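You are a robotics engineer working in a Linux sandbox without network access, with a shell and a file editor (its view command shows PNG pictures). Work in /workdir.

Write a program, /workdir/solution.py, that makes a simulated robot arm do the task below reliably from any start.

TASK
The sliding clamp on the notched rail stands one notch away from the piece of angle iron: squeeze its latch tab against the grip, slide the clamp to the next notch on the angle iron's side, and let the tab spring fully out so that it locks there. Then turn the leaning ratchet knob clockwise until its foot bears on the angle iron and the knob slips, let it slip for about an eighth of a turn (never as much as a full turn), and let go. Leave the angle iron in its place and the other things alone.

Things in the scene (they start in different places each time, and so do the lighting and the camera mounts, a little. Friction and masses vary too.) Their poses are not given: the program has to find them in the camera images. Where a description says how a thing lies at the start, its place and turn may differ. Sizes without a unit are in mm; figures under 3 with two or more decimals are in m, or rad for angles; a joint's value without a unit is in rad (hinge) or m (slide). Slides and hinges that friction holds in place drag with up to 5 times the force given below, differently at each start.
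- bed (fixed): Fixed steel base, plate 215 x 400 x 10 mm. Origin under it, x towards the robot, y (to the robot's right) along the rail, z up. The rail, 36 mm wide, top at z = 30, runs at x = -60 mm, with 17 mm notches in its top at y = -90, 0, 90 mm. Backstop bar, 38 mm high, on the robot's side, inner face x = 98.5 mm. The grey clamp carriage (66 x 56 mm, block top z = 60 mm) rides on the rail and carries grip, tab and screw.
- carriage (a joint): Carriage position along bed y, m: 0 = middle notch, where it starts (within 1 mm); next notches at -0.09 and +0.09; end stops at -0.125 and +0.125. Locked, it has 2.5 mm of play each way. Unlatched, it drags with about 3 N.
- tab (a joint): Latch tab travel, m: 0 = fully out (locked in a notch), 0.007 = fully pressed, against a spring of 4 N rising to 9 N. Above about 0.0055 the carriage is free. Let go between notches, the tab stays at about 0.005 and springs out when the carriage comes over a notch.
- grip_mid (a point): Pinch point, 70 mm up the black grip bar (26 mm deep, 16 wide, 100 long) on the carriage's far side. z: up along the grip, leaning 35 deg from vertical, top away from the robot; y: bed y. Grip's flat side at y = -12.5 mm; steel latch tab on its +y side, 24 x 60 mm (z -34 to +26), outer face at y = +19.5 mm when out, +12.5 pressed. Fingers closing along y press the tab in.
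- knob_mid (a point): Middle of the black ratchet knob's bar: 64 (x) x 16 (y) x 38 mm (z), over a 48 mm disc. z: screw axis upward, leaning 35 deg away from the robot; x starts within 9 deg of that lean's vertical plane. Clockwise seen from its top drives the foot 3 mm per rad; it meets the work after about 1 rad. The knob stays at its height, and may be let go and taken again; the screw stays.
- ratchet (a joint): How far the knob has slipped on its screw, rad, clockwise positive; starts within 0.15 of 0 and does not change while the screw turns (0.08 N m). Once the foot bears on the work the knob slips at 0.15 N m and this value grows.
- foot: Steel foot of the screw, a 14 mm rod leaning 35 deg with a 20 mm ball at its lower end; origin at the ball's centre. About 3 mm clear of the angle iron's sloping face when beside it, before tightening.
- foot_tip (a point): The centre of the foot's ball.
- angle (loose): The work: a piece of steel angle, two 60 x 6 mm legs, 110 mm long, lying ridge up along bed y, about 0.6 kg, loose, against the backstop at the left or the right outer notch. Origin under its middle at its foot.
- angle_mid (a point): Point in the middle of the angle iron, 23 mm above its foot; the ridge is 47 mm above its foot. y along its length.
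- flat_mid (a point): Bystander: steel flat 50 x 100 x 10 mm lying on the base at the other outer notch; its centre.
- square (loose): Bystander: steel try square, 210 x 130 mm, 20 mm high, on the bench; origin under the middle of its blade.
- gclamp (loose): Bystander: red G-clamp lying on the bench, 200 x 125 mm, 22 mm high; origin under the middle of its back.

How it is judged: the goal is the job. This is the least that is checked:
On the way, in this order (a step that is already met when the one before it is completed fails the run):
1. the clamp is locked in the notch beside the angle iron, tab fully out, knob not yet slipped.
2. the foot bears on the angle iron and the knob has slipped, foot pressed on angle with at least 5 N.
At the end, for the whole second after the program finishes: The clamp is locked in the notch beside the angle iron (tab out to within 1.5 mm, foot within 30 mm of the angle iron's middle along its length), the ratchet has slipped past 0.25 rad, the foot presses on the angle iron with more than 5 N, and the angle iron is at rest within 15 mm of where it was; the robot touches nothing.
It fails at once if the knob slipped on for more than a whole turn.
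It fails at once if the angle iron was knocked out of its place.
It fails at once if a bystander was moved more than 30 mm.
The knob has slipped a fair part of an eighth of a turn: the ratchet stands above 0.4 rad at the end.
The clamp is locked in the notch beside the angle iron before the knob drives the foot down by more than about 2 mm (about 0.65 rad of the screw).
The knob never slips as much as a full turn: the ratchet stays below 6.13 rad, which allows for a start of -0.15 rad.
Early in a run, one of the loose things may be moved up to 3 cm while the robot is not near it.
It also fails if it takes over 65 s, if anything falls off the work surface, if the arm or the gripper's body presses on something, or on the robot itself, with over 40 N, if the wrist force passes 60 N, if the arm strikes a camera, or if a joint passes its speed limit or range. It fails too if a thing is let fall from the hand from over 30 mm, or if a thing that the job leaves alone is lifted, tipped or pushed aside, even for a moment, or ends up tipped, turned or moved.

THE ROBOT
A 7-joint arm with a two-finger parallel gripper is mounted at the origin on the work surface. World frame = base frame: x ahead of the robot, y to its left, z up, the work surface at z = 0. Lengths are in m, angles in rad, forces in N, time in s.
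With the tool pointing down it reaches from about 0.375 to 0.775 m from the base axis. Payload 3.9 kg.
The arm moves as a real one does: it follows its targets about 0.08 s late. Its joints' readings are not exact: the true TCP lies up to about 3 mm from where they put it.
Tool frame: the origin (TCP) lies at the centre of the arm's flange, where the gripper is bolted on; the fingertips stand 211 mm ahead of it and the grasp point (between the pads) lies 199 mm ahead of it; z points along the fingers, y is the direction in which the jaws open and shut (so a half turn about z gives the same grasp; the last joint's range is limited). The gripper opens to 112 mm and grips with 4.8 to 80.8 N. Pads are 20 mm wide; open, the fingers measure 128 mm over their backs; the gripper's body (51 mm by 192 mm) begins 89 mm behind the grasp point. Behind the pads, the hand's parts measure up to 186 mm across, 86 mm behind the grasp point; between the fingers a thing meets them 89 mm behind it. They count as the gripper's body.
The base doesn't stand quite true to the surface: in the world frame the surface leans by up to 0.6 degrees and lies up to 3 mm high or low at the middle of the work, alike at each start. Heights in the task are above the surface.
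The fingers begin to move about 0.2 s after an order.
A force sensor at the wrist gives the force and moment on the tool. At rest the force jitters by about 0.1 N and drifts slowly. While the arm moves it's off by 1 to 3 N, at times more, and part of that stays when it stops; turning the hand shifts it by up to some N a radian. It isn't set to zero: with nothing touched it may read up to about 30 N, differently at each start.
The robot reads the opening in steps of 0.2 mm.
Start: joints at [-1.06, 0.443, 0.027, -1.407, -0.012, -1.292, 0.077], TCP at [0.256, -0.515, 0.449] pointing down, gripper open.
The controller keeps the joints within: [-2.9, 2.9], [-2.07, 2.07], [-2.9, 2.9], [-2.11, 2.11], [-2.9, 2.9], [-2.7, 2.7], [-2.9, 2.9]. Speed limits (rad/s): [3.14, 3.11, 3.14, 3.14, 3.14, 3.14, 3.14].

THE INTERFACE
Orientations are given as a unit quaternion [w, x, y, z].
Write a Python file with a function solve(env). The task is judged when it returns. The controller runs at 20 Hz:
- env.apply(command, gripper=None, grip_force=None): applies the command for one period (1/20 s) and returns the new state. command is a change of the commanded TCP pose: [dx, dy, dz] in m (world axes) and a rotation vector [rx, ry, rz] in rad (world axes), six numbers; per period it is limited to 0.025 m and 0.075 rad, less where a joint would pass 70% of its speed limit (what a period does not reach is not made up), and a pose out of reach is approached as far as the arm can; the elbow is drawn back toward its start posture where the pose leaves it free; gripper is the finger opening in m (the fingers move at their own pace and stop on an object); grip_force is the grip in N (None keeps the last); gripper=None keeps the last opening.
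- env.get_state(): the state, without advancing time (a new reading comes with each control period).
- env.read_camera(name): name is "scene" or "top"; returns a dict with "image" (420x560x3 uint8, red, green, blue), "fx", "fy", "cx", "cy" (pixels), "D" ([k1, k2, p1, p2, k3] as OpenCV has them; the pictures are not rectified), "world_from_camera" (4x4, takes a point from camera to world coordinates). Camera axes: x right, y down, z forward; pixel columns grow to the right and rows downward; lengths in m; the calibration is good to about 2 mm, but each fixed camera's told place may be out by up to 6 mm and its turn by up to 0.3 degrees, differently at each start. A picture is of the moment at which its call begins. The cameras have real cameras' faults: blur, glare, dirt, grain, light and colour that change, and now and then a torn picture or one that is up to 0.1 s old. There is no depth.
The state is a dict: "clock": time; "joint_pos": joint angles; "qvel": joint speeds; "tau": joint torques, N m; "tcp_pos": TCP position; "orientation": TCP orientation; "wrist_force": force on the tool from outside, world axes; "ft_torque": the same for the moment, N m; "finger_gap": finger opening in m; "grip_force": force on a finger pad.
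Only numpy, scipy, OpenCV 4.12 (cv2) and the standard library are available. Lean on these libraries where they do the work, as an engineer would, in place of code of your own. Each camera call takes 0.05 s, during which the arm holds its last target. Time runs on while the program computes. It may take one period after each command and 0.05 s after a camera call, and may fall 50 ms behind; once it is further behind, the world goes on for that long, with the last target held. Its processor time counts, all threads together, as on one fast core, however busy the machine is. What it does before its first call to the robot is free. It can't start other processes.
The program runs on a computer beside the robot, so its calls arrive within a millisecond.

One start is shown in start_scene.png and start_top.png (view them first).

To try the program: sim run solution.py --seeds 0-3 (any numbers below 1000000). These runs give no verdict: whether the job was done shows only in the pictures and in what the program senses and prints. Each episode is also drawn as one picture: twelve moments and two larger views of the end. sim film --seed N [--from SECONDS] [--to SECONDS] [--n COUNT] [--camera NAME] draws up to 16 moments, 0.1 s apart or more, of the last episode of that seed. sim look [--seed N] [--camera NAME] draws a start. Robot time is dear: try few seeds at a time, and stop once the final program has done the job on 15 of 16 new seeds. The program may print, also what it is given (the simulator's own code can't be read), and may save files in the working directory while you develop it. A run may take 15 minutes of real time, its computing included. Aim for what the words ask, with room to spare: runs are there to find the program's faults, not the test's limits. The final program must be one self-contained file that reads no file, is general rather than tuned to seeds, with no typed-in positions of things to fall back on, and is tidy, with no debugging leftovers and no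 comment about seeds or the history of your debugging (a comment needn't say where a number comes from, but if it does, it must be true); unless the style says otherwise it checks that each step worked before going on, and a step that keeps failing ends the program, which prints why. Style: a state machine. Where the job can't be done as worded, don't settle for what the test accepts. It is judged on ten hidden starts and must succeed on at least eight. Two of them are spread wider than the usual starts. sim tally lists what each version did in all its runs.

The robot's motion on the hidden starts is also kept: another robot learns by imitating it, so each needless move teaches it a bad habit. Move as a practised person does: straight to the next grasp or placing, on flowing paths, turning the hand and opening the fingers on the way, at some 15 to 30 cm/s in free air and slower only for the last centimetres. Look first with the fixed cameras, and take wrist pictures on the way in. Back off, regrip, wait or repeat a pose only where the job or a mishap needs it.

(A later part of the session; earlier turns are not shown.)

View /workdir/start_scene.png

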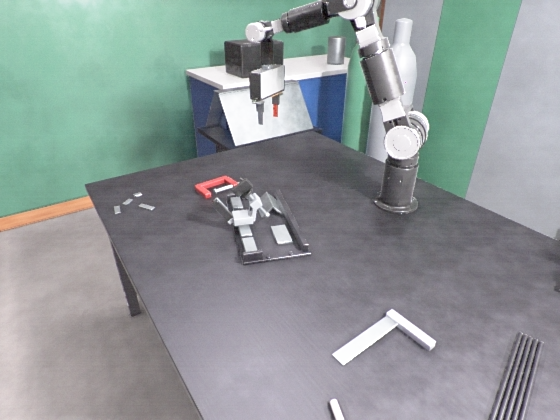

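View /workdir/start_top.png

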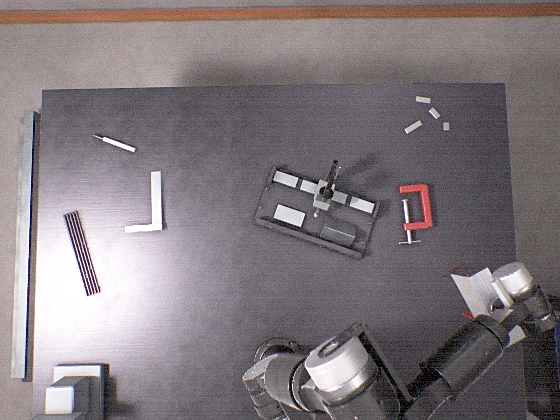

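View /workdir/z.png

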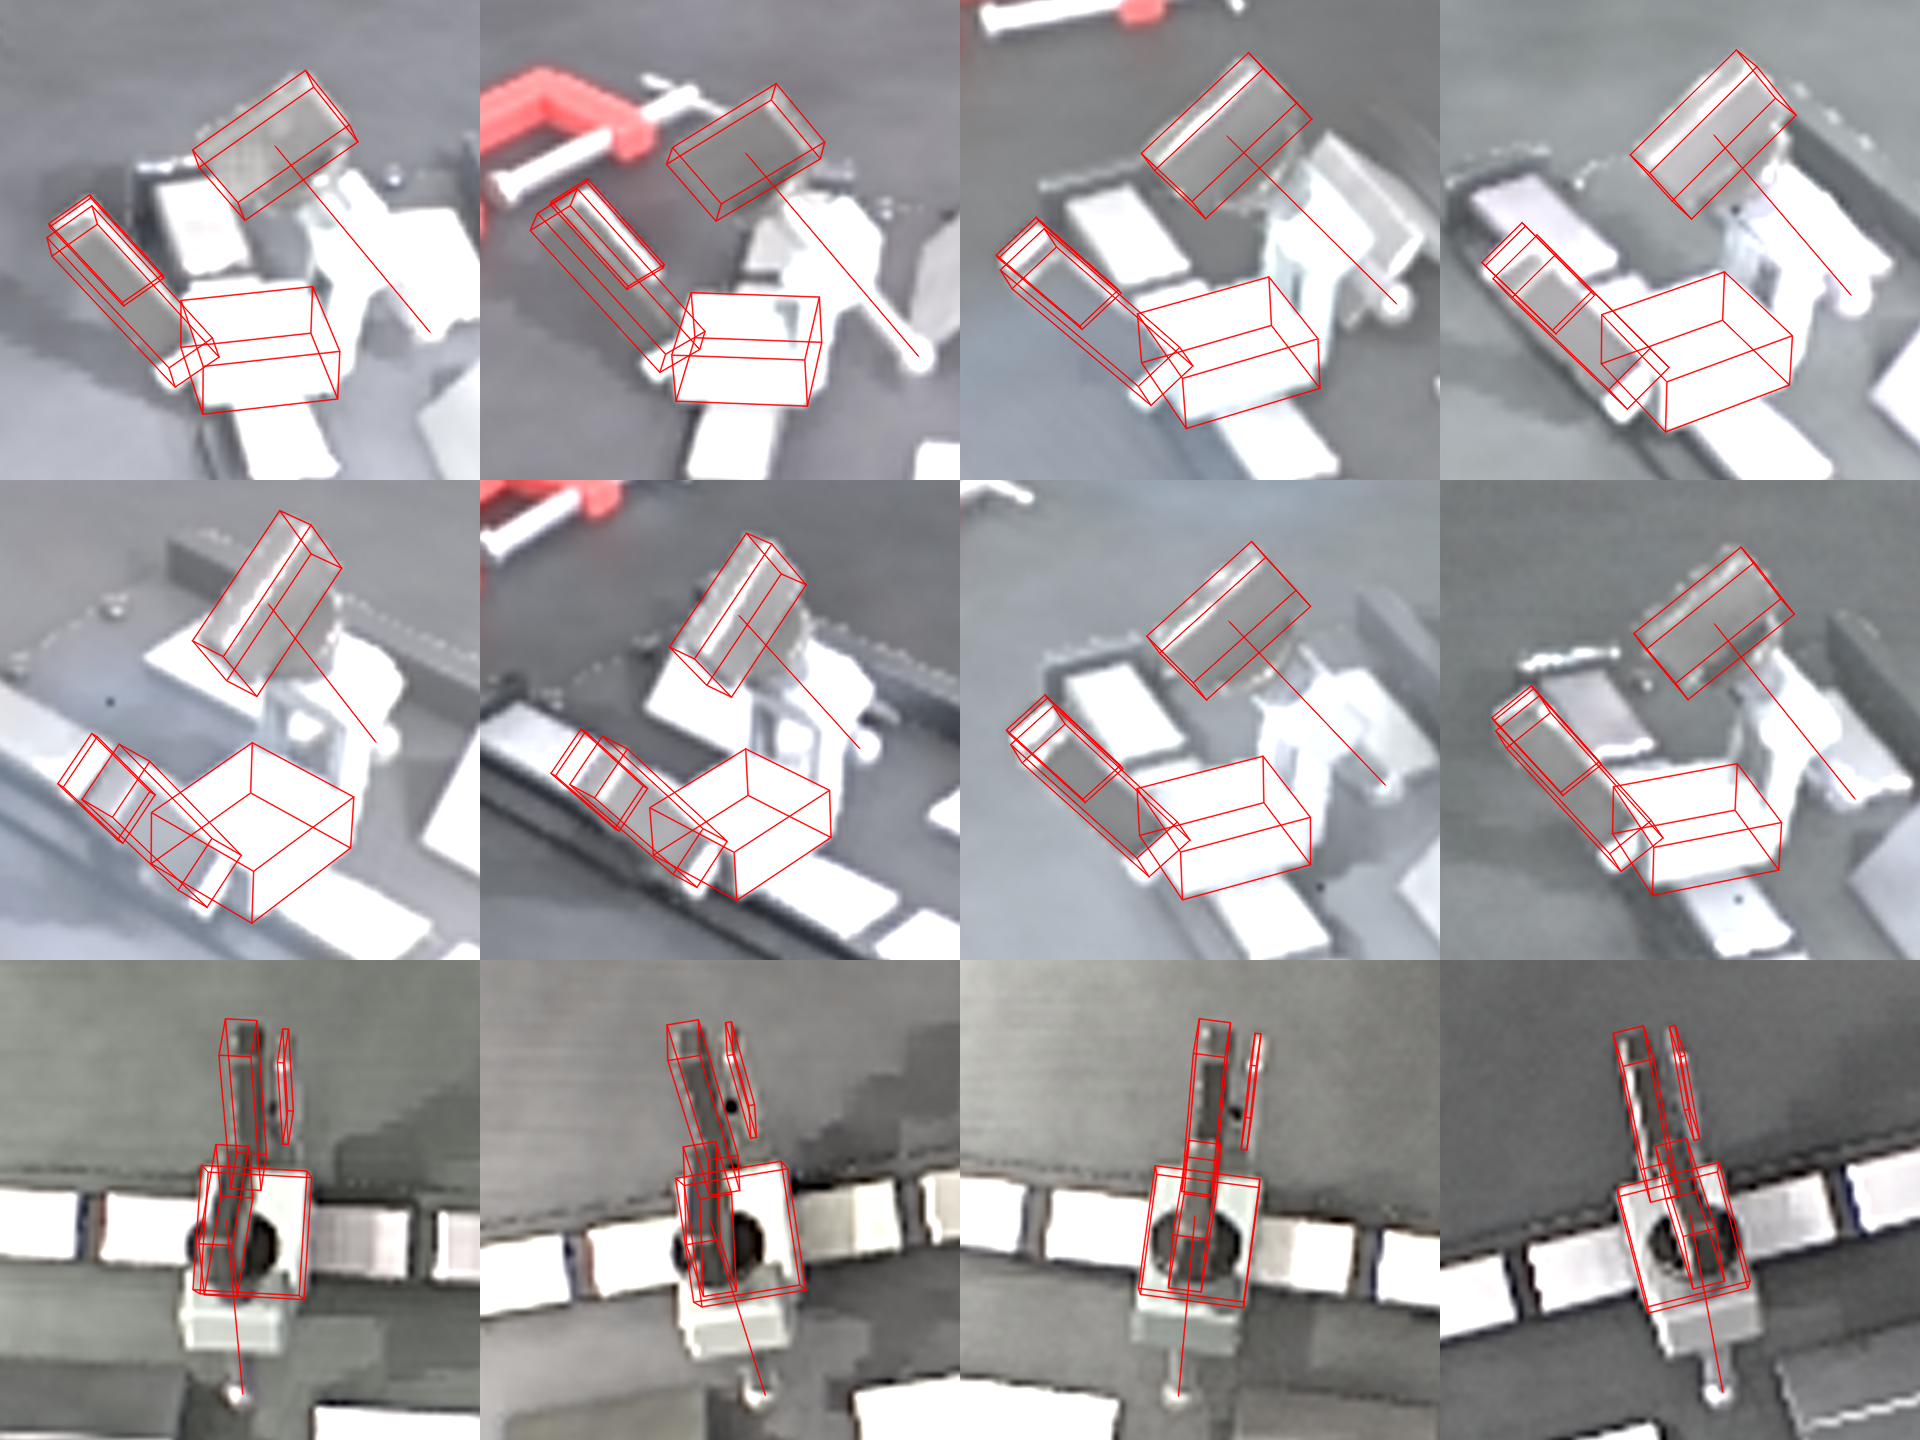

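```bash
cd /workdir; cat > ex.py <<'E'
import numpy as np, pickle
from scipy.spatial.transform import Rotation as Rot
def solve(env):
    s=env.get_state(); p=s['tcp_pos'].copy(); R=Rot.from_quat(s['orientation'],scalar_first=True); log=[]
    def go(p1,R1,T,g=None,hold=8):
        nonlocal p,R
        p0,R0=p,R; rv=(R1*R0.inv()).as_rotvec(); n=int(T*20)
        for i in range(1,n+1+hold):
            u=min(i/n,1); u=u**3*(10-15*u+6*u*u); pn=p0+u*(np.array(p1)-p0); Rn=Rot.from_rotvec(rv*u)*R0
            s=env.apply(np.r_[pn-p,(Rn*R.inv()).as_rotvec()],g); p,R=pn,Rn; log.append((s,p,R.as_matrix()))
    D=Rot.from_rotvec([np.pi,0,0]); Y=lambda a:Rot.from_rotvec([0,a,0]); Z=lambda a:Rot.from_rotvec([0,0,a])
    go([.6,0,.48],D,3,.06)
    go([.66,0.05,.45],Y(.61)*D,1.5,.02)
    go([.66,0.05,.45],Y(.61)*Z(-1.8)*D,2.5,.0)
    go([.55,0.1,.5],Rot.from_rotvec([.5,0,0])*Z(-1)*D,2,.06)
    go([.6,0,.45],Y(.61)*D,2)
    go([.8,0,.42],Y(.61)*D,2.5)
    pickle.dump(log,open('data/ex.pkl','wb'))
E
sim run ex.py --seeds 3
cat > kin.py <<'E'
import numpy as np,pickle
from scipy.spatial.transform import Rotation as Rot
from scipy.optimize import least_squares
log=pickle.load(open('data/ex.pkl','rb'))
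Q=np.array([l[0]['joint_pos'] for l in log]);P=np.array([l[0]['tcp_pos'] for l in log]);O=Rot.from_quat([l[0]['orientation'] for l in log],scalar_first=True)
import itertools
def fk(Q,L,sg):
    R=Rot.identity(len(Q));p=np.zeros((len(Q),3))
    for i in range(7):
        p=p+R.apply(L[i]); R=R*Rot.from_rotvec(np.outer(Q[:,i]*sg[i],[0,0,1] if i%2==0 else [0,1,0]))
    return p,R
best=[]
for sg in itertools.product((1,-1),repeat=7):
    p,R=fk(Q,np.zeros((7,3)),sg); d=R.inv()*O; best.append(((d*d.mean().inv()).magnitude().max(),sg,d.mean().as_rotvec()))
best.sort(key=lambda x:x[0]);print(best[:3]); sg=[b for b in best[:2]][0][1]
for sg in (best[0][1],best[1][1]):
  def LL(x):
    L=np.zeros((7,3));L[1,2],L[3,2],L[5,2],L[6,2]=x[:4]; L[1,0],L[3,0],L[4,0],L[5,0],L[6,0]=x[4:];return L
  r=least_squares(lambda x:(fk(Q,LL(x),sg)[0]-P).ravel(),np.zeros(9));print(sg,r.x.round(4),abs(r.fun).max())
np.set_printoptions(precision=3,suppress=True,linewidth=200)
for k in range(0,len(log),5):
    s,p,R=log[k];print('%.2f'%s['clock'],s['joint_pos'],((s['tcp_pos']-p)*1000).round(1),s['wrist_force'].round(1),s['ft_torque'],round(s['finger_gap'],4),round(s['grip_force'],1))
E
python3 kin.py
```

```text
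seed 3: ran (17.2 s)
  peaks (forces smoothed over 0.04 s; joint_speed as a share of its limit): {'wrist_N': 2.39, 'joint_speed': 0.73}
seed 3 drawn, picture: /workdir/pics/film_17_3.png
1 run
[(np.float64(6.456241051497156e-16), (1, 1, 1, -1, 1, -1, 1), array([ 4.10329870e-17, -0.00000000e+00,  3.14159265e+00])), (np.float64(0.7551075924012604), (1, 1, -1, 1, -1, 1, 1), array([-0.56575354,  0.32508981,  2.63664438])), (np.float64(0.889563928623403), (1, 1, -1, -1, -1, -1, 1), array([0.18110317, 0.04078119, 2.7310638 ]))]
(1, 1, 1, -1, 1, -1, 1) [ 0.3095  0.4005  0.2446  0.1057  0.1943 -0.0082  0.0299  0.0211 -0.002 ] 0.05452952977950695
(1, 1, -1, 1, -1, 1, 1) [ 0.2085  0.0477 -0.0643 -0.0059  0.7342 -0.2757  0.222  -0.113   0.0878] 0.045905661190908
0.05 [-1.06   0.444  0.027 -1.408 -0.012 -1.292  0.077] [-0. -0. -0.] [ 6.2 -0.   0.8] [-0.008 -0.078  0.052] 0.112 0.0
0.30 [-1.06   0.443  0.027 -1.408 -0.012 -1.292  0.077] [-2.8 -4.1  0.3] [ 5.5  0.1 -0.4] [-0.013 -0.055  0.048] 0.1043 0.0
0.55 [-1.036  0.422  0.031 -1.435 -0.012 -1.284  0.076] [-6.4 -8.6  0.4] [ 5.9 -0.2  1.2] [-0.046 -0.041  0.041] 0.0738 0.0
0.80 [-0.978  0.381  0.047 -1.491 -0.018 -1.27   0.074] [ -9.  -13.4  -0. ] [ 5.4  0.2 -1.4] [-0.038 -0.049  0.041] 0.0601 0.0
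1.05 [-0.886  0.326  0.075 -1.56  -0.025 -1.256  0.079] [-12.5 -18.5  -0.1] [ 5.5  0.4 -2. ] [-0.032 -0.044  0.047] 0.0599 0.0
1.30 [-0.764  0.275  0.121 -1.617 -0.034 -1.25   0.1  ] [-15.1 -22.   -0. ] [ 5.8 -1.1  0.2] [-0.015 -0.068  0.04 ] 0.0599 0.0
1.55 [-0.626  0.249  0.182 -1.638 -0.047 -1.25   0.133] [-15.3 -23.4   0.2] [ 7.2 -2.9  0.3] [-0.031 -0.143  0.034] 0.0599 0.0
1.80 [-0.488  0.252  0.248 -1.617 -0.066 -1.27   0.166] [-17.5 -20.2   2. ] [ 6.4 -0.9  0.4] [ 0.021 -0.072  0.028] 0.0599 0.0
2.05 [-0.367  0.294  0.303 -1.549 -0.092 -1.302  0.188] [-15.5 -16.3   3. ] [4.  0.5 0.2] [ 0.038 -0.075  0.026] 0.0599 0.0
2.30 [-0.27   0.349  0.338 -1.465 -0.119 -1.337  0.194] [-11.9 -10.7   3.3] [ 7.8 -0.3  0.2] [ 0.051 -0.089  0.017] 0.0599 0.0
2.55 [-0.203  0.398  0.35  -1.389 -0.138 -1.37   0.191] [-6.9 -5.3  3.1] [ 5.  -0.2  0.9] [ 0.048 -0.094  0.017] 0.0599 0.0
2.80 [-0.163  0.43   0.346 -1.344 -0.143 -1.389  0.181] [-1.4  0.9  0.8] [ 6.1 -0.1  0. ] [ 0.06  -0.094  0.01 ] 0.0599 0.0
3.05 [-0.142  0.438  0.319 -1.33  -0.14  -1.393  0.172] [ 0.1 -0.3  0.9] [ 5.8 -0.3  0.1] [ 0.005 -0.077  0.013] 0.0599 0.0
3.30 [-0.126  0.441  0.294 -1.324 -0.128 -1.393  0.164] [-0.1 -0.3  0.8] [ 5.9 -0.4  0.1] [ 0.002 -0.07   0.012] 0.0599 0.0
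3.55 [-0.111  0.444  0.272 -1.319 -0.118 -1.394  0.157] [-0.4 -0.5  1. ] [5.4 0.1 0.4] [ 0.008 -0.083  0.012] 0.0599 0.0
3.80 [-0.094  0.469  0.261 -1.283 -0.112 -1.448  0.156] [-3.2 -2.6  2.8] [6.2 0.7 0.1] [-0.001 -0.119  0.005] 0.0403 0.0
4.05 [-0.072  0.544  0.262 -1.182 -0.109 -1.606  0.175] [-5.8 -7.4  4.1] [ 5.5 -1.   0.9] [-0.026 -0.263  0.008] 0.0204 0.0
4.30 [-0.047  0.654  0.285 -1.033 -0.103 -1.83   0.208] [-5.6 -7.2  3.6] [ 6.7 -0.3  0.6] [ 0.01  -0.468  0.017] 0.0199 0.0
4.55 [-0.023  0.756  0.309 -0.891 -0.093 -2.03   0.244] [-3.2 -5.   1.6] [5.9 1.1 0.6] [ 0.015 -0.631  0.015] 0.0199 0.0
4.80 [-0.009  0.809  0.319 -0.815 -0.084 -2.13   0.263] [-0.3 -2.4 -0.4] [ 5.8  0.2 -0.6] [ 0.015 -0.704  0.01 ] 0.0199 0.0
5.05 [-0.005  0.814  0.319 -0.804 -0.079 -2.142  0.265] [0.1 0.5 0.4] [ 6.  -0.4 -0.2] [ 0.011 -0.709  0.013] 0.0199 0.0
5.30 [-0.001  0.814  0.31  -0.802 -0.075 -2.142  0.262] [-0.1  0.5  1.1] [ 5.9  0.  -0.1] [ 0.011 -0.705  0.015] 0.0199 0.0
5.55 [ 0.003  0.815  0.3   -0.8   -0.07  -2.142  0.262] [-0.1  0.1  0.9] [ 6.3 -0.3 -0.2] [ 0.014 -0.709  0.01 ] 0.0172 0.0
5.80 [ 0.012  0.818  0.278 -0.795 -0.06  -2.143  0.319] [-0.1 -0.1  0.6] [ 5.8 -0.2  0. ] [ 0.001 -0.697  0.015] 0.0005 0.0
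6.05 [ 0.029  0.824  0.237 -0.785 -0.041 -2.144  0.462] [-0.1 -0.1  0.7] [ 5.4 -0.5  1. ] [ 0.013 -0.711  0.014] 0.0005 0.0
6.30 [ 0.053  0.833  0.179 -0.771 -0.012 -2.145  0.694] [-0.1 -0.1  0.7] [5.4 0.3 0.4] [ 0.009 -0.706  0.03 ] 0.0005 0.0
6.55 [ 0.078  0.844  0.113 -0.755  0.021 -2.148  0.987] [-0.1 -0.   0.6] [ 5.4  0.2 -0.2] [ 0.01  -0.698  0.038] 0.0005 0.0
6.80 [ 0.101  0.855  0.051 -0.74   0.053 -2.15   1.296] [-0.1  0.   0.6] [ 6.4 -0.1 -0.7] [ 0.016 -0.687  0.046] 0.0005 0.0
7.05 [ 0.118  0.865  0.005 -0.729  0.078 -2.153  1.575] [-0.1  0.   0.6] [ 6.9 -0.2  0.1] [ 0.009 -0.688  0.056] 0.0005 0.0
7.30 [ 0.126  0.87  -0.02  -0.724  0.091 -2.155  1.783] [-0.   0.1  0.6] [ 6.1 -0.4 -0.5] [ 0.006 -0.676  0.044] 0.0005 0.0
7.55 [ 0.127  0.87  -0.023 -0.723  0.093 -2.155  1.901] [-0.   0.1  0.5] [ 6.5 -0.6 -0.5] [ 0.008 -0.676  0.05 ] 0.0005 0.0
7.80 [ 0.125  0.87  -0.003 -0.723  0.084 -2.155  1.941] [ 0.8  3.4 -0.8] [ 6.  -0.7  0.3] [ 0.033 -0.667  0.04 ] 0.0005 0.0
8.05 [ 0.113  0.865  0.022 -0.732  0.069 -2.155  1.951] [ 0.5  0.9 -1.4] [ 6.3 -0.7  0.3] [-0.002 -0.676  0.047] 0.0005 0.0
8.30 [ 0.104  0.857  0.044 -0.738  0.057 -2.153  1.959] [ 0.  -0.1  0.5] [ 6.  -0.4  0.2] [ 0.01  -0.676  0.048] 0.0005 0.0
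8.55 [ 0.097  0.84   0.064 -0.763  0.05  -2.127  1.95 ] [ 2.2 -1.1 -1. ] [ 6.7 -0.6 -0.3] [-0.014 -0.67   0.059] 0.014 0.0
8.80 [ 0.091  0.777  0.084 -0.85   0.053 -2.025  1.88 ] [ 5.2 -3.2 -2. ] [ 5.6 -0.5  0. ] [-0.051 -0.606  0.053] 0.045 0.0
9.05 [ 0.079  0.672  0.109 -0.991  0.09  -1.852  1.743] [ 7.3 -4.  -2.7] [ 6.9  0.9 -0.7] [-0.111 -0.48   0.047] 0.0598 0.0
9.30 [ 0.055  0.551  0.141 -1.145  0.164 -1.654  1.557] [ 7.5 -4.2 -2.4] [ 5.7 -1.6  1.5] [-0.203 -0.339  0.041] 0.0599 0.0
9.55 [ 0.021  0.446  0.175 -1.274  0.265 -1.487  1.353] [ 5.9 -3.6 -1.3] [ 6.  -1.2  1.1] [-0.331 -0.211  0.029] 0.0599 0.0
9.80 [-0.011  0.376  0.2   -1.358  0.363 -1.385  1.184] [ 3.  -2.5  0.1] [5.3 0.4 1.1] [-0.428 -0.12   0.019] 0.0599 0.0
10.05 [-0.027  0.346  0.209 -1.395  0.419 -1.344  1.096] [ 0.3 -1.2  1.2] [ 6.   0.5 -0.1] [-0.483 -0.074  0.019] 0.0599 0.0
10.30 [-0.028  0.344  0.21  -1.4    0.432 -1.338  1.079] [-0.2 -0.   1. ] [ 5.9 -0.8  0.4] [-0.517 -0.09   0.003] 0.0599 0.0
10.55 [-0.028  0.344  0.208 -1.4    0.435 -1.338  1.078] [-0.2 -0.3  1. ] [5.8 0.1 0.3] [-0.504 -0.088  0.015] 0.0599 0.0
10.80 [-0.026  0.344  0.203 -1.4    0.435 -1.338  1.075] [-0.7 -0.7  1.4] [ 5.9 -0.1  0.3] [-0.514 -0.083 -0.003] 0.0599 0.0
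11.05 [-0.028  0.358  0.204 -1.382  0.429 -1.381  1.034] [-3.1  4.3  3.6] [5.6 0.4 0.9] [-0.479 -0.13   0.   ] 0.0599 0.0
11.30 [-0.055  0.403  0.226 -1.336  0.39  -1.491  0.927] [-3.9  7.   4.1] [ 5.8 -0.3 -0.8] [-0.458 -0.244 -0.002] 0.0599 0.0
11.55 [-0.087  0.469  0.262 -1.269  0.307 -1.65   0.765] [-4.4  8.4  4.6] [5.7 0.4 1.1] [-0.391 -0.391  0.002] 0.0599 0.0
11.80 [-0.11   0.541  0.298 -1.2    0.183 -1.809  0.573] [-4.   8.2  4.2] [ 4.5  0.6 -0.9] [-0.27  -0.547  0.01 ] 0.0599 0.0
12.05 [-0.118  0.6    0.323 -1.152  0.051 -1.925  0.386] [-2.9  6.6  2.9] [ 5.9 -0.8 -0.4] [-0.153 -0.652  0.021] 0.0599 0.0
12.30 [-0.118  0.634  0.328 -1.128 -0.044 -1.984  0.253] [-1.5  3.   1.5] [ 4.7 -0.1  1.1] [-0.056 -0.697  0.031] 0.0599 0.0
12.55 [-0.115  0.647  0.323 -1.118 -0.078 -2.002  0.197] [-0.2 -0.1  0.7] [ 5.7 -0.2  0.4] [-0.012 -0.704  0.02 ] 0.0599 0.0
12.80 [-0.103  0.649  0.303 -1.113 -0.078 -2.003  0.187] [ 0.  -0.7  0.9] [ 5.5 -0.1  0.5] [ 0.02  -0.695  0.011] 0.0599 0.0
13.05 [-0.093  0.651  0.286 -1.109 -0.072 -2.003  0.18 ] [ 0.  -0.3  0.8] [5.8 0.1 0. ] [ 0.012 -0.705  0.007] 0.0599 0.0
13.30 [-0.085  0.656  0.271 -1.101 -0.067 -2.006  0.174] [-1.6 -0.1  1.1] [ 5.1 -0.3  0.1] [ 0.016 -0.693  0.008] 0.0599 0.0
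13.55 [-0.078  0.679  0.265 -1.062 -0.067 -2.02   0.171] [-4.7  0.2  1.6] [ 4.8 -0.5 -0.7] [ 0.    -0.684  0.012] 0.0599 0.0
13.80 [-0.071  0.731  0.265 -0.976 -0.077 -2.056  0.171] [-8.1 -1.   2. ] [ 4.8 -0.4  1.2] [ 0.018 -0.691  0.014] 0.0599 0.0
14.05 [-0.063  0.814  0.28  -0.831 -0.104 -2.12   0.171] [-10.6  -1.9   2.6] [3.3 1.  1.3] [ 0.01  -0.702  0.009] 0.0599 0.0
14.30 [-0.047  0.934  0.318 -0.607 -0.158 -2.227  0.171] [-11.5  -1.8   3.2] [6.2 1.  0.3] [ 0.016 -0.701  0.003] 0.0599 0.0
14.55 [-0.012  1.11   0.453 -0.244 -0.351 -2.417  0.14 ] [-13.9  -1.7   1.6] [ 6.4 -2.4  0.2] [-0.168 -0.786  0.118] 0.0599 0.0
14.80 [-0.079  1.127  1.004 -0.238 -0.822 -2.493  0.179] [-33.9   5.1  -2. ] [ 5.7 -0.7  0.7] [ 0.011 -0.686  0.006] 0.0599 0.0
15.05 [-0.164  1.175  1.552 -0.289 -1.305 -2.566  0.214] [-46.4   5.   -6.7] [ 5.  -1.2  0.3] [-0.006 -0.714  0.038] 0.0599 0.0
15.30 [-0.181  1.208  1.747 -0.295 -1.502 -2.589  0.202] [-51.9   5.3 -11.3] [ 5.6 -0.3  0.1] [ 0.035 -0.739  0.006] 0.0599 0.0
15.55 [-0.185  1.209  1.757 -0.299 -1.517 -2.589  0.199] [-52.8   3.4 -10.1] [ 6.1 -0.1 -0.1] [ 0.019 -0.72   0.005] 0.0599 0.0
15.80 [-0.188  1.209  1.759 -0.301 -1.518 -2.589  0.199] [-52.8   2.2  -9.8] [ 6.3 -0.1  0.4] [ 0.033 -0.728  0.013] 0.0599 0.0
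```

```bash
cd /workdir; cat > kin.py <<'E'
import numpy as np,pickle
from scipy.spatial.transform import Rotation as Rot
from scipy.optimize import least_squares
log=pickle.load(open('data/ex.pkl','rb'))
Q=np.array([l[0]['joint_pos'] for l in log]);P=np.array([l[0]['tcp_pos'] for l in log])
sg=(1,1,1,-1,1,-1,1)
def fk(Q,L):
    R=Rot.identity(len(Q));p=np.zeros((len(Q),3))
    for i in range(7):
        p=p+R.apply(L[i]); R=R*Rot.from_rotvec(np.outer(Q[:,i]*sg[i],[0,0,1] if i%2==0 else [0,1,0]))
    return p+R.apply(L[7]),R
r=least_squares(lambda x:np.r_[(fk(Q,x.reshape(8,3))[0]-P).ravel(),1e-5*x],np.zeros(24));print(r.x.reshape(8,3).round(4),abs(r.fun).max())
E
python3 kin.py
```

View /workdir/pics/film_17_3.png

```text
[[ 0.      0.      0.1383]
 [ 0.      0.0382  0.1383]
 [-0.      0.0382  0.2328]
 [ 0.     -0.0344  0.2328]
 [-0.     -0.0344  0.1935]
 [ 0.     -0.0232  0.1934]
 [-0.     -0.0231  0.0703]
 [-0.      0.      0.0703]] 2.328100008773523e-06
```

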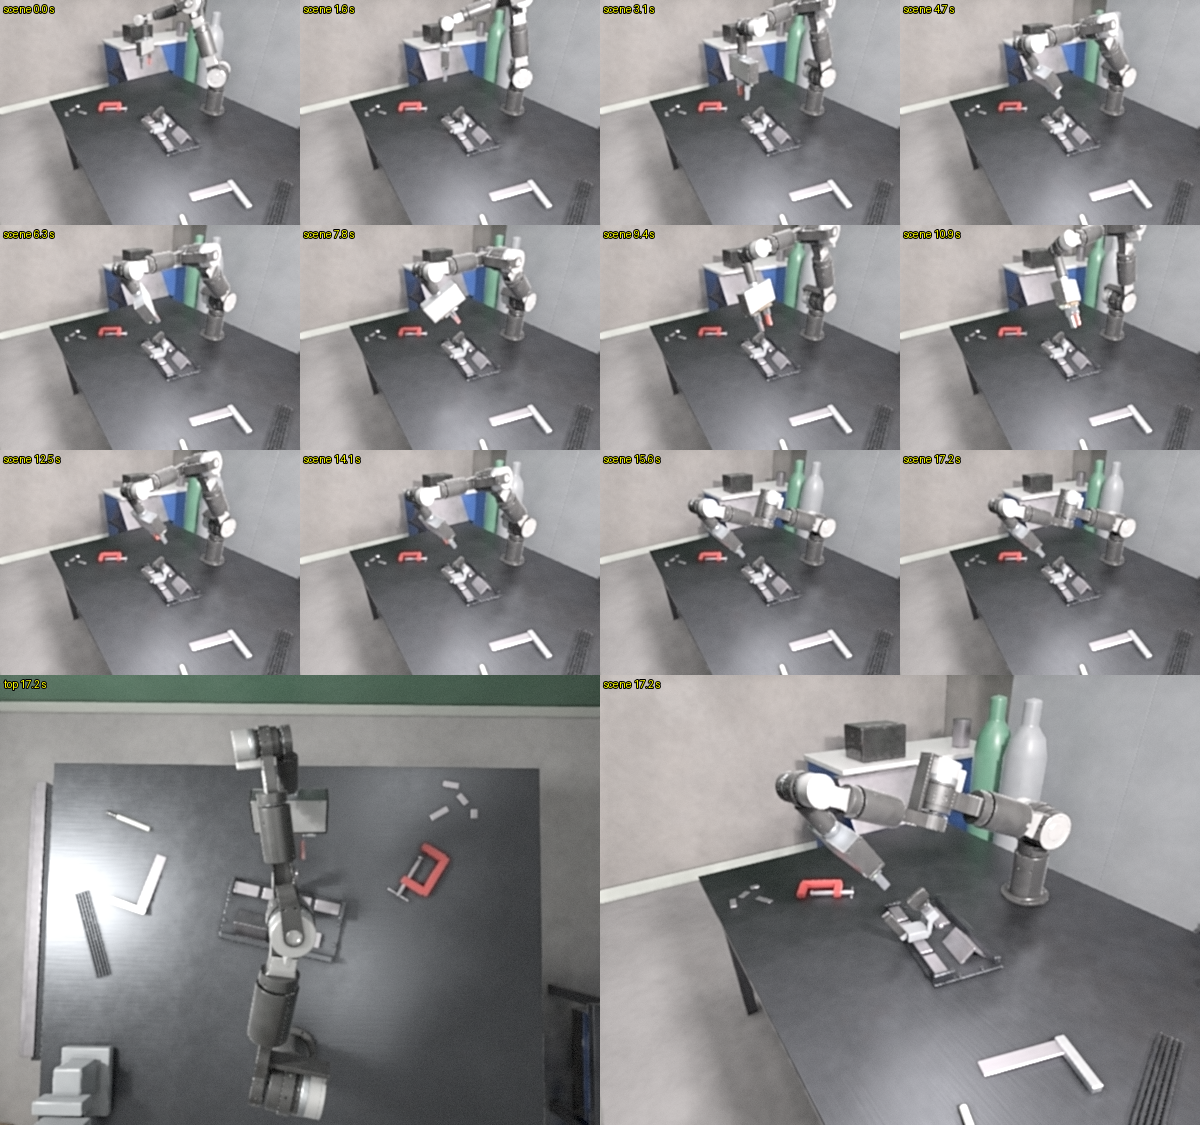

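```bash
cd /workdir; cat > reach.py <<'E'
import numpy as np,pickle
from scipy.spatial.transform import Rotation as Rot
from scipy.optimize import least_squares
L=np.array([[0,0,.2766],[0,.0764,0],[0,0,.4656],[0,-.0688,0],[0,0,.3869],[0,-.0463,0],[0,0,.1406]]);sg=(1,1,1,-1,1,-1,1)
def fk(q):
    R=np.eye(3);p=np.zeros(3)
    for i in range(7):
        R=R@Rot.from_rotvec(q[i]*sg[i]*np.array([0,0,1] if i%2==0 else [0,1,0])).as_matrix(); p=p+R@L[i]
    return p,R@np.diag([-1,-1,1])
q0=np.array([-1.06, 0.443, 0.027, -1.407, -0.012, -1.292, 0.077])
def ik(p,R):
    def f(q):
        a,b=fk(q);return np.r_[a-p,Rot.from_matrix(b@R.T).as_rotvec()*.3,.01*q[2]]
    r=least_squares(f,q0+[1.06,.3,0,.5,0,-.5,0]);return r.x,np.linalg.norm(r.fun[:3])
res=pickle.load(open('fine.pkl','rb'))
side=[-1,-1,-1,-1,-1,1,1,-1,1,1,-1,1,-1,-1,1,1]
Ln=Rot.from_rotvec([0,-np.radians(35),0]).as_matrix()
np.set_printoptions(precision=2,suppress=True)
for i in range(16):
  for s in (side[i],-side[i]):
    x,y,a=res[i][0];B=Rot.from_rotvec([0,0,a]).as_matrix();k=np.array([x,y,0])+B@[-.054,s*.09,.16];R=B@Ln@np.diag([-1,1,-1])
    w=k-R[:,2]*(.3396+.003)-[0,0,.2766]
    q,e=ik(k-R[:,2]*.202,R); print(i,s,'yaw %.0f az %.0f d %.3f'%(np.degrees(a-np.pi),np.degrees(np.arctan2(y,x)),np.linalg.norm(w)),q,round(e,4))
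E
python3 reach.py
```

```text
0 -1 yaw -11 az 1 d 0.816 [ 0.11  1.1  -0.   -0.57  0.2  -2.05  0.35] 0.0
0 1 yaw -11 az 1 d 0.790 [-0.11  1.01  0.   -0.77  0.05 -1.97  0.09] 0.0
1 -1 yaw -12 az 2 d 0.781 [ 0.12  0.98  0.   -0.81  0.2  -1.93  0.34] 0.0
1 1 yaw -12 az 2 d 0.754 [-0.11  0.91  0.   -0.97  0.05 -1.87  0.09] 0.0
2 -1 yaw -22 az 3 d 0.755 [ 0.07  0.91 -0.   -0.94  0.26 -1.84  0.44] 0.0
2 1 yaw -22 az 3 d 0.707 [-0.17  0.8   0.   -1.18  0.12 -1.76  0.19] 0.0
3 -1 yaw -12 az 4 d 0.743 [ 0.14  0.88 -0.   -1.01  0.2  -1.83  0.34] 0.0
3 1 yaw -12 az 4 d 0.713 [-0.1   0.81  0.   -1.16  0.06 -1.77  0.09] 0.0
4 -1 yaw -5 az 12 d 0.809 [ 0.28  1.07  0.   -0.63  0.23 -2.01  0.4 ] 0.0
4 1 yaw -5 az 12 d 0.773 [ 0.05  0.96 -0.   -0.87  0.08 -1.92  0.14] 0.0
5 1 yaw 24 az 17 d 0.745 [ 0.26  0.89  0.   -1.03 -0.09 -1.82 -0.15] 0.0
5 -1 yaw 24 az 17 d 0.731 [ 0.52  0.85 -0.   -1.09  0.06 -1.81  0.09] 0.0
6 1 yaw 6 az 8 d 0.749 [ 0.06  0.9   0.   -1.01 -0.03 -1.84 -0.05] 0.0
6 -1 yaw 6 az 8 d 0.753 [ 0.3   0.91  0.   -0.97  0.12 -1.86  0.2 ] 0.0
7 -1 yaw 11 az 17 d 0.790 [ 0.43  1.01  0.   -0.76  0.15 -1.96  0.26] 0.0
7 1 yaw 11 az 17 d 0.777 [ 0.2   0.97  0.   -0.86  0.   -1.92  0.01] 0.0
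8 1 yaw 16 az -4 d 0.850 [-0.03  1.29 -0.   -0.21 -0.22 -2.22 -0.38] 0.0
8 -1 yaw 16 az -4 d 0.808 [ 0.19  1.07  0.   -0.67 -0.05 -2.02 -0.09] 0.0
9 1 yaw 27 az -2 d 0.847 [ 0.07  1.26 -0.   -0.29 -0.28 -2.15 -0.49] 0.0
9 -1 yaw 27 az -2 d 0.786 [ 0.28  1.    0.   -0.82 -0.12 -1.93 -0.2 ] 0.0
10 -1 yaw -13 az -1 d 0.744 [ 0.08  0.89 -0.   -1.01  0.18 -1.83  0.3 ] 0.0
10 1 yaw -13 az -1 d 0.721 [-0.17  0.83  0.   -1.13  0.03 -1.79  0.06] 0.0
11 1 yaw -39 az -7 d 0.770 [-0.35  0.95  0.   -0.87  0.2  -1.9   0.34] 0.0
11 -1 yaw -39 az -7 d 0.837 [-0.14  1.2   0.   -0.35  0.35 -2.11  0.64] 0.0
12 -1 yaw -24 az 5 d 0.846 [ 0.08  1.25 -0.   -0.24  0.34 -2.18  0.61] 0.0
12 1 yaw -24 az 5 d 0.786 [-0.13  1.    0.   -0.79  0.18 -1.95  0.3 ] 0.0
13 -1 yaw -3 az 7 d 0.855 [ 0.22  1.38 -0.01  0.03  0.23 -2.37  0.38] 0.001
13 1 yaw -3 az 7 d 0.834 [ 0.01  1.18  0.   -0.42  0.04 -2.15  0.06] 0.0
14 1 yaw 10 az -7 d 0.836 [-0.09  1.19  0.   -0.43 -0.18 -2.11 -0.31] 0.0
14 -1 yaw 10 az -7 d 0.800 [ 0.13  1.04 -0.   -0.72 -0.03 -1.99 -0.05] 0.0
15 1 yaw -9 az -1 d 0.835 [-0.12  1.18  0.   -0.41  0.02 -2.15  0.04] 0.0
15 -1 yaw -9 az -1 d 0.852 [ 0.09  1.32  0.   -0.11  0.19 -2.3   0.33] 0.0
```

```bash
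cd /workdir; cat > p1.py <<'E'
"""Move the sliding clamp to the notch beside the angle iron and tighten its ratchet knob.

The fixed cameras find the rail and the angle iron's side.  They leave several
millimetres of doubt, which touch removes: the first finger to meet the grip tells
where the notches are, and the wrist force keeps the hand on the screw's axis.
Units are m, rad, N and s.
"""
from enum import Enum, auto

import cv2
import numpy as np
from scipy.ndimage import gaussian_filter1d, map_coordinates
from scipy.optimize import least_squares
from scipy.spatial.transform import Rotation

UP = np.array([0.0, 0.0, 1.0])

# The fixture, in the bed's frame with the carriage in the middle notch.
RAIL_X, RAIL_Z, RAIL_WIDTH, RAIL_END = -0.060, 0.030, 0.036, 0.180
NOTCH_PITCH, NOTCH_WIDTH = 0.090, 0.017
CARRIAGE_HIDES = 0.038                      # rail out of sight to either side of the middle
FLAT_X, FLAT_Z, FLAT_SIZE = 0.055, 0.020, (0.050, 0.100)
GRIP_MID = np.array([-0.133, 0.0, 0.103])
KNOB_MID = np.array([-0.054, 0.0, 0.160])
LEAN = np.radians(35)
GRIP_FLAT_Y = -0.0125
WIDTH_TAB_OUT, WIDTH_TAB_IN = 0.032, 0.025  # grip and tab together
KNOB_WIDTH = 0.016


class Failure(Exception):
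    """A step did not work and cannot be mended."""


def unit(v):
    return v / np.linalg.norm(v)


def yawed(angle):
    return Rotation.from_rotvec(angle * UP)


# ---------------------------------------------------------------- vision

class View:
    """One fixed camera: its calibration and the median of a few grey pictures."""

    def __init__(self, shots):
        shot = shots[0]
        self.matrix = np.array([[shot["fx"], 0, shot["cx"]], [0, shot["fy"], shot["cy"]], [0, 0, 1.0]])
        self.distortion = np.asarray(shot["D"], float)
        pose = np.asarray(shot["world_from_camera"], float)
        self.eye, self.from_world = pose[:3, 3], pose[:3, :3].T
        grey = [cv2.cvtColor(s["image"], cv2.COLOR_RGB2GRAY) for s in shots]
        self.grey = np.median(grey, axis=0).astype(np.float32)

    def project(self, points):
        local = (points - self.eye) @ self.from_world.T
        return cv2.projectPoints(local, np.zeros(3), np.zeros(3), self.matrix, self.distortion)[0][:, 0]

    def plan(self, centre, yaw, half, step):
        """Log brightness of the level plane around `centre`; columns run along the direction `yaw`."""
        count = np.round(np.asarray(half) / step).astype(int)
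        du, dv = yawed(yaw).apply(step * np.eye(3)[:2])
        corner = centre - count[0] * du - count[1] * dv
        to_ray = self.from_world @ np.column_stack([du, dv, corner - self.eye])
        maps = cv2.initUndistortRectifyMap(self.matrix, self.distortion, np.linalg.inv(to_ray), np.eye(3),
                                           tuple(int(n) for n in 2 * count + 1), cv2.CV_32FC1)
        return np.log(cv2.remap(self.grey, *maps, cv2.INTER_LINEAR, borderMode=cv2.BORDER_REPLICATE) + 10)


def grid(half, step):
    return np.meshgrid(*[step * np.arange(-round(h / step), round(h / step) + 1) for h in half])


def match(image, pattern):
    """Best correlation of `pattern` in `image`, and its offset from the middle in pixels."""
    scores = cv2.matchTemplate(image, pattern.astype(np.float32), cv2.TM_CCOEFF_NORMED)
    _, score, _, place = cv2.minMaxLoc(scores)
    return score, np.array(place) - (np.array(scores.shape[::-1]) - 1) / 2


def search_rail(view, centre, yaws, reach, step):
    """Match the rail's bright top faces.  Returns the score and the pose (x, y, yaw) of its middle."""
    half = np.array([RAIL_WIDTH / 2 + 0.012, RAIL_END + 0.006])
    x, y = np.abs(grid(half, step))
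    faces = (x < RAIL_WIDTH / 2) & (y < RAIL_END) & (abs(y - NOTCH_PITCH) > NOTCH_WIDTH / 2)
    pattern = np.where(y < CARRIAGE_HIDES, faces.mean(), faces)
    found = []
    for yaw in yaws:
        score, offset = match(view.plan(centre, yaw, half + reach, step), pattern)
        place = centre + yawed(yaw).apply([*(step * offset), 0])
        found.append((score, np.array([place[0], place[1], yaw])))
    return max(found, key=lambda item: item[0])


def rail_edges():
    """Points on the outlines of the rail's top faces, from its middle, and their outward normals."""
    half, rows = RAIL_WIDTH / 2, []
    inner, outer = NOTCH_PITCH - NOTCH_WIDTH / 2, NOTCH_PITCH + NOTCH_WIDTH / 2
    along = np.r_[np.arange(CARRIAGE_HIDES + 0.006, inner - 0.004, 0.006),
                  np.arange(outer + 0.005, RAIL_END - 0.004, 0.006)]
    for end in (-1, 1):
        for edge in (-1, 1):
            rows += [(edge * half, end * y, 0, edge, 0, 0) for y in along]
        for y, out in ((inner, 1), (outer, -1), (RAIL_END, 1)):
            rows += [(x, end * y, 0, 0, end * out, 0) for x in np.linspace(0.005 - half, half - 0.005, 6)]
    return np.hsplit(np.array(rows, float), 2)


def fit_rail(view, pose):
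    """Refine the rail's pose on its edges.  Returns the pose and the median miss in pixels."""
    points, outward = rail_edges()

    def pixels(pose, local):
        return view.project(yawed(pose[2]).apply(local) + [pose[0], pose[1], RAIL_Z])

    for span in (25, 20, 15):               # tenths of a pixel
        here = pixels(pose, points)
        normal = (pixels(pose, points + 0.001 * np.cross(UP, outward)) - here)[:, ::-1] * [1, -1]
        normal *= np.sign(np.sum(normal * (pixels(pose, points + 0.001 * outward) - here), axis=1))[:, None]
        normal /= np.linalg.norm(normal, axis=1)[:, None]
        probe = here[:, None] + 0.1 * np.arange(-span - 20, span + 21)[None, :, None] * normal[:, None]
        profile = map_coordinates(view.grey, [probe[..., 1], probe[..., 0]], order=1, mode="nearest")
        fall = -gaussian_filter1d(profile, 5, order=1, axis=1)[:, 20:-20]
        shift, strength = fall.argmax(axis=1) - span, fall.max(axis=1).clip(1e-6)
        weight = np.minimum(strength / np.median(strength), 1) * (abs(shift) < span)
        seen = here + 0.1 * shift[:, None] * normal

        def miss(pose):
            return np.sum((pixels(pose, points) - seen) * normal, axis=1)

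        pose = least_squares(lambda p: weight * miss(p), pose, loss="cauchy", f_scale=0.4,
                             x_scale=[0.001, 0.001, 0.01], ftol=1e-4).x
    return pose, np.median(abs(miss(pose)))


def flat_score(view, pose, side):
    """How much the thing at one outer notch looks like the flat: an evenly bright rectangle."""
    step, size = 0.002, np.array(FLAT_SIZE) / 2
    centre = yawed(pose[2]).apply([FLAT_X - RAIL_X, side * NOTCH_PITCH, 0]) + [pose[0], pose[1], FLAT_Z]
    x, y = np.abs(grid(size + 0.012, step))
    return match(view.plan(centre, pose[2], size + 0.012 + np.array([0.006, 0.012]), step),
                 (x < size[0]) & (y < size[1]))[0]


def survey(top, scene):
    """The bed's origin and yaw and the angle iron's side (+1 or -1 along bed y), or None if in doubt."""
    work_middle = np.array([0.575, 0.0, RAIL_Z])
    _, pose = search_rail(top, work_middle, np.pi + np.radians(np.arange(-72, 73, 4)), 0.27, 0.006)
    score, pose = search_rail(top, np.r_[pose[:2], RAIL_Z], pose[2] + np.radians(np.arange(-3, 4)), 0.012, 0.002)
    pose, miss = fit_rail(top, pose)
    if score < 0.5 or miss > 0.7:
        return None
    sightings = [(top, pose)]
    second_score, second = search_rail(scene, np.r_[pose[:2], RAIL_Z], [pose[2]], 0.024, 0.002)
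    second, second_miss = fit_rail(scene, second)
    if second_score > 0.3 and second_miss < 0.8 and abs(second[2] - pose[2]) < np.radians(1.5):
        sightings.append((scene, second))

    flat_right = sum(flat_score(view, p, 1) - flat_score(view, p, -1) for view, p in sightings)
    if abs(flat_right) < 0.08:
        return None

    # A slanting view is less sure along its line of sight.
    weights = []
    for view, p in sightings:
        slant = (p[:2] - view.eye[:2]) / (view.eye[2] - RAIL_Z)
        weights.append(np.linalg.inv(np.eye(2) + np.outer(slant, slant)))
    middle = np.linalg.solve(sum(weights), sum(w @ p[:2] for w, (_, p) in zip(weights, sightings)))
    yaw = np.average([p[2] for _, p in sightings], weights=[np.trace(w) for w in weights])
    return np.r_[middle, 0] - yawed(yaw).apply([RAIL_X, 0, 0]), yaw, -np.sign(flat_right)
E
cat > tv.py <<'E'
import pickle,time,sys,glob,numpy as np,cv2
cv2.setNumThreads(1)
import p1 as S
side=[-1,-1,-1,-1,-1,1,1,-1,1,1,-1,1,-1,-1,1,1]
log=[]
for n in ('search_rail','fit_rail','flat_score'):
    def w(f,n=n):
        def g(*a):
            r=f(*a); log.append('%s %.2f'%(n[:2],r[0] if n[0]=='s' else r[1] if n[1]=='i' else r)); return r
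        return g
    setattr(S,n,w(getattr(S,n)))
for i in range(16):
    d=pickle.load(open(f'data/s{i}.pkl','rb')); log.clear(); t=time.process_time()
    r=S.survey(S.View(d['top'][:3]),S.View(d['scene'][:3])); print(i,r and (r[0].round(4),round(float(r[1]),3),r[2]==side[i]),*log,'%.2fs'%(time.process_time()-t))
E
OMP_NUM_THREADS=1 python3 tv.py
```

```text
0 (array([0.5339, 0.012 , 0.    ]), 2.946, np.True_) se 0.64 se 0.71 fi 0.10 se 0.66 fi 0.22 fl 0.91 fl 0.45 fl 0.62 fl 0.40 0.10s
1 (array([0.5038, 0.015 , 0.    ]), 2.942, np.True_) se 0.71 se 0.78 fi 0.10 se 0.75 fi 0.20 fl 0.91 fl 0.37 fl 0.57 fl 0.56 0.09s
2 (array([0.4688, 0.0239, 0.    ]), 2.762, np.True_) se 0.63 se 0.75 fi 0.10 se 0.64 fi 0.30 fl 0.92 fl 0.49 fl 0.62 fl 0.21 0.09s
3 (array([0.4584, 0.0319, 0.    ]), 2.934, np.True_) se 0.70 se 0.76 fi 0.10 se 0.60 fi 0.21 fl 0.93 fl 0.54 fl 0.64 fl 0.34 0.09s
4 (array([0.5121, 0.1109, 0.    ]), 3.059, np.True_) se 0.65 se 0.72 fi 0.19 se 0.64 fi 0.46 fl 0.93 fl 0.49 fl 0.64 fl 0.40 0.09s
5 (array([0.4463, 0.1302, 0.    ]), 3.568, np.True_) se 0.71 se 0.79 fi 0.20 se 0.64 fi 0.35 fl 0.52 fl 0.93 fl 0.40 fl 0.86 0.09s
6 (array([0.474 , 0.0657, 0.    ]), 3.246, np.True_) se 0.61 se 0.74 fi 0.10 se 0.66 fi 0.32 fl 0.51 fl 0.90 fl 0.04 fl 0.87 0.10s
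7 (array([0.4869, 0.1533, 0.    ]), 3.329, np.True_) se 0.62 se 0.69 fi 0.10 se 0.61 fi 0.20 fl 0.94 fl 0.47 fl 0.34 fl 0.38 0.08s
8 (array([ 0.5687, -0.0449,  0.    ]), 3.41, np.True_) se 0.70 se 0.79 fi 0.10 se 0.62 fi 0.50 fl 0.58 fl 0.93 fl 0.09 fl 0.86 0.11s
9 (array([ 0.5638, -0.0155,  0.    ]), 3.62, np.True_) se 0.66 se 0.73 fi 0.21 se 0.62 fi 0.44 fl 0.40 fl 0.89 fl 0.28 fl 0.87 0.10s
10 (array([ 0.4623, -0.0093,  0.    ]), 2.913, np.True_) se 0.68 se 0.74 fi 0.10 se 0.59 fi 0.22 fl 0.94 fl 0.58 fl 0.64 fl 0.13 0.09s
11 (array([ 0.5594, -0.0687,  0.    ]), 2.461, np.True_) se 0.69 se 0.78 fi 0.10 se 0.51 fi 0.30 fl 0.56 fl 0.89 fl 0.26 fl 0.89 0.09s
12 (array([0.5653, 0.0473, 0.    ]), 2.729, np.True_) se 0.64 se 0.72 fi 0.20 se 0.64 fi 0.21 fl 0.92 fl 0.45 fl 0.41 fl 0.41 0.10s
13 (array([0.5666, 0.0666, 0.    ]), 3.094, np.True_) se 0.63 se 0.76 fi 0.10 se 0.71 fi 0.20 fl 0.93 fl 0.39 fl 0.68 fl 0.43 0.10s
14 (array([ 0.5502, -0.066 ,  0.    ]), 3.321, np.True_) se 0.64 se 0.79 fi 0.10 se 0.59 fi 0.45 fl 0.59 fl 0.93 fl 0.27 fl 0.87 0.10s
15 (array([ 0.5722, -0.0095,  0.    ]), 2.985, np.True_) se 0.70 se 0.77 fi 0.10 se 0.74 fi 0.19 fl 0.55 fl 0.94 fl 0.39 fl 0.92 0.11s
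```

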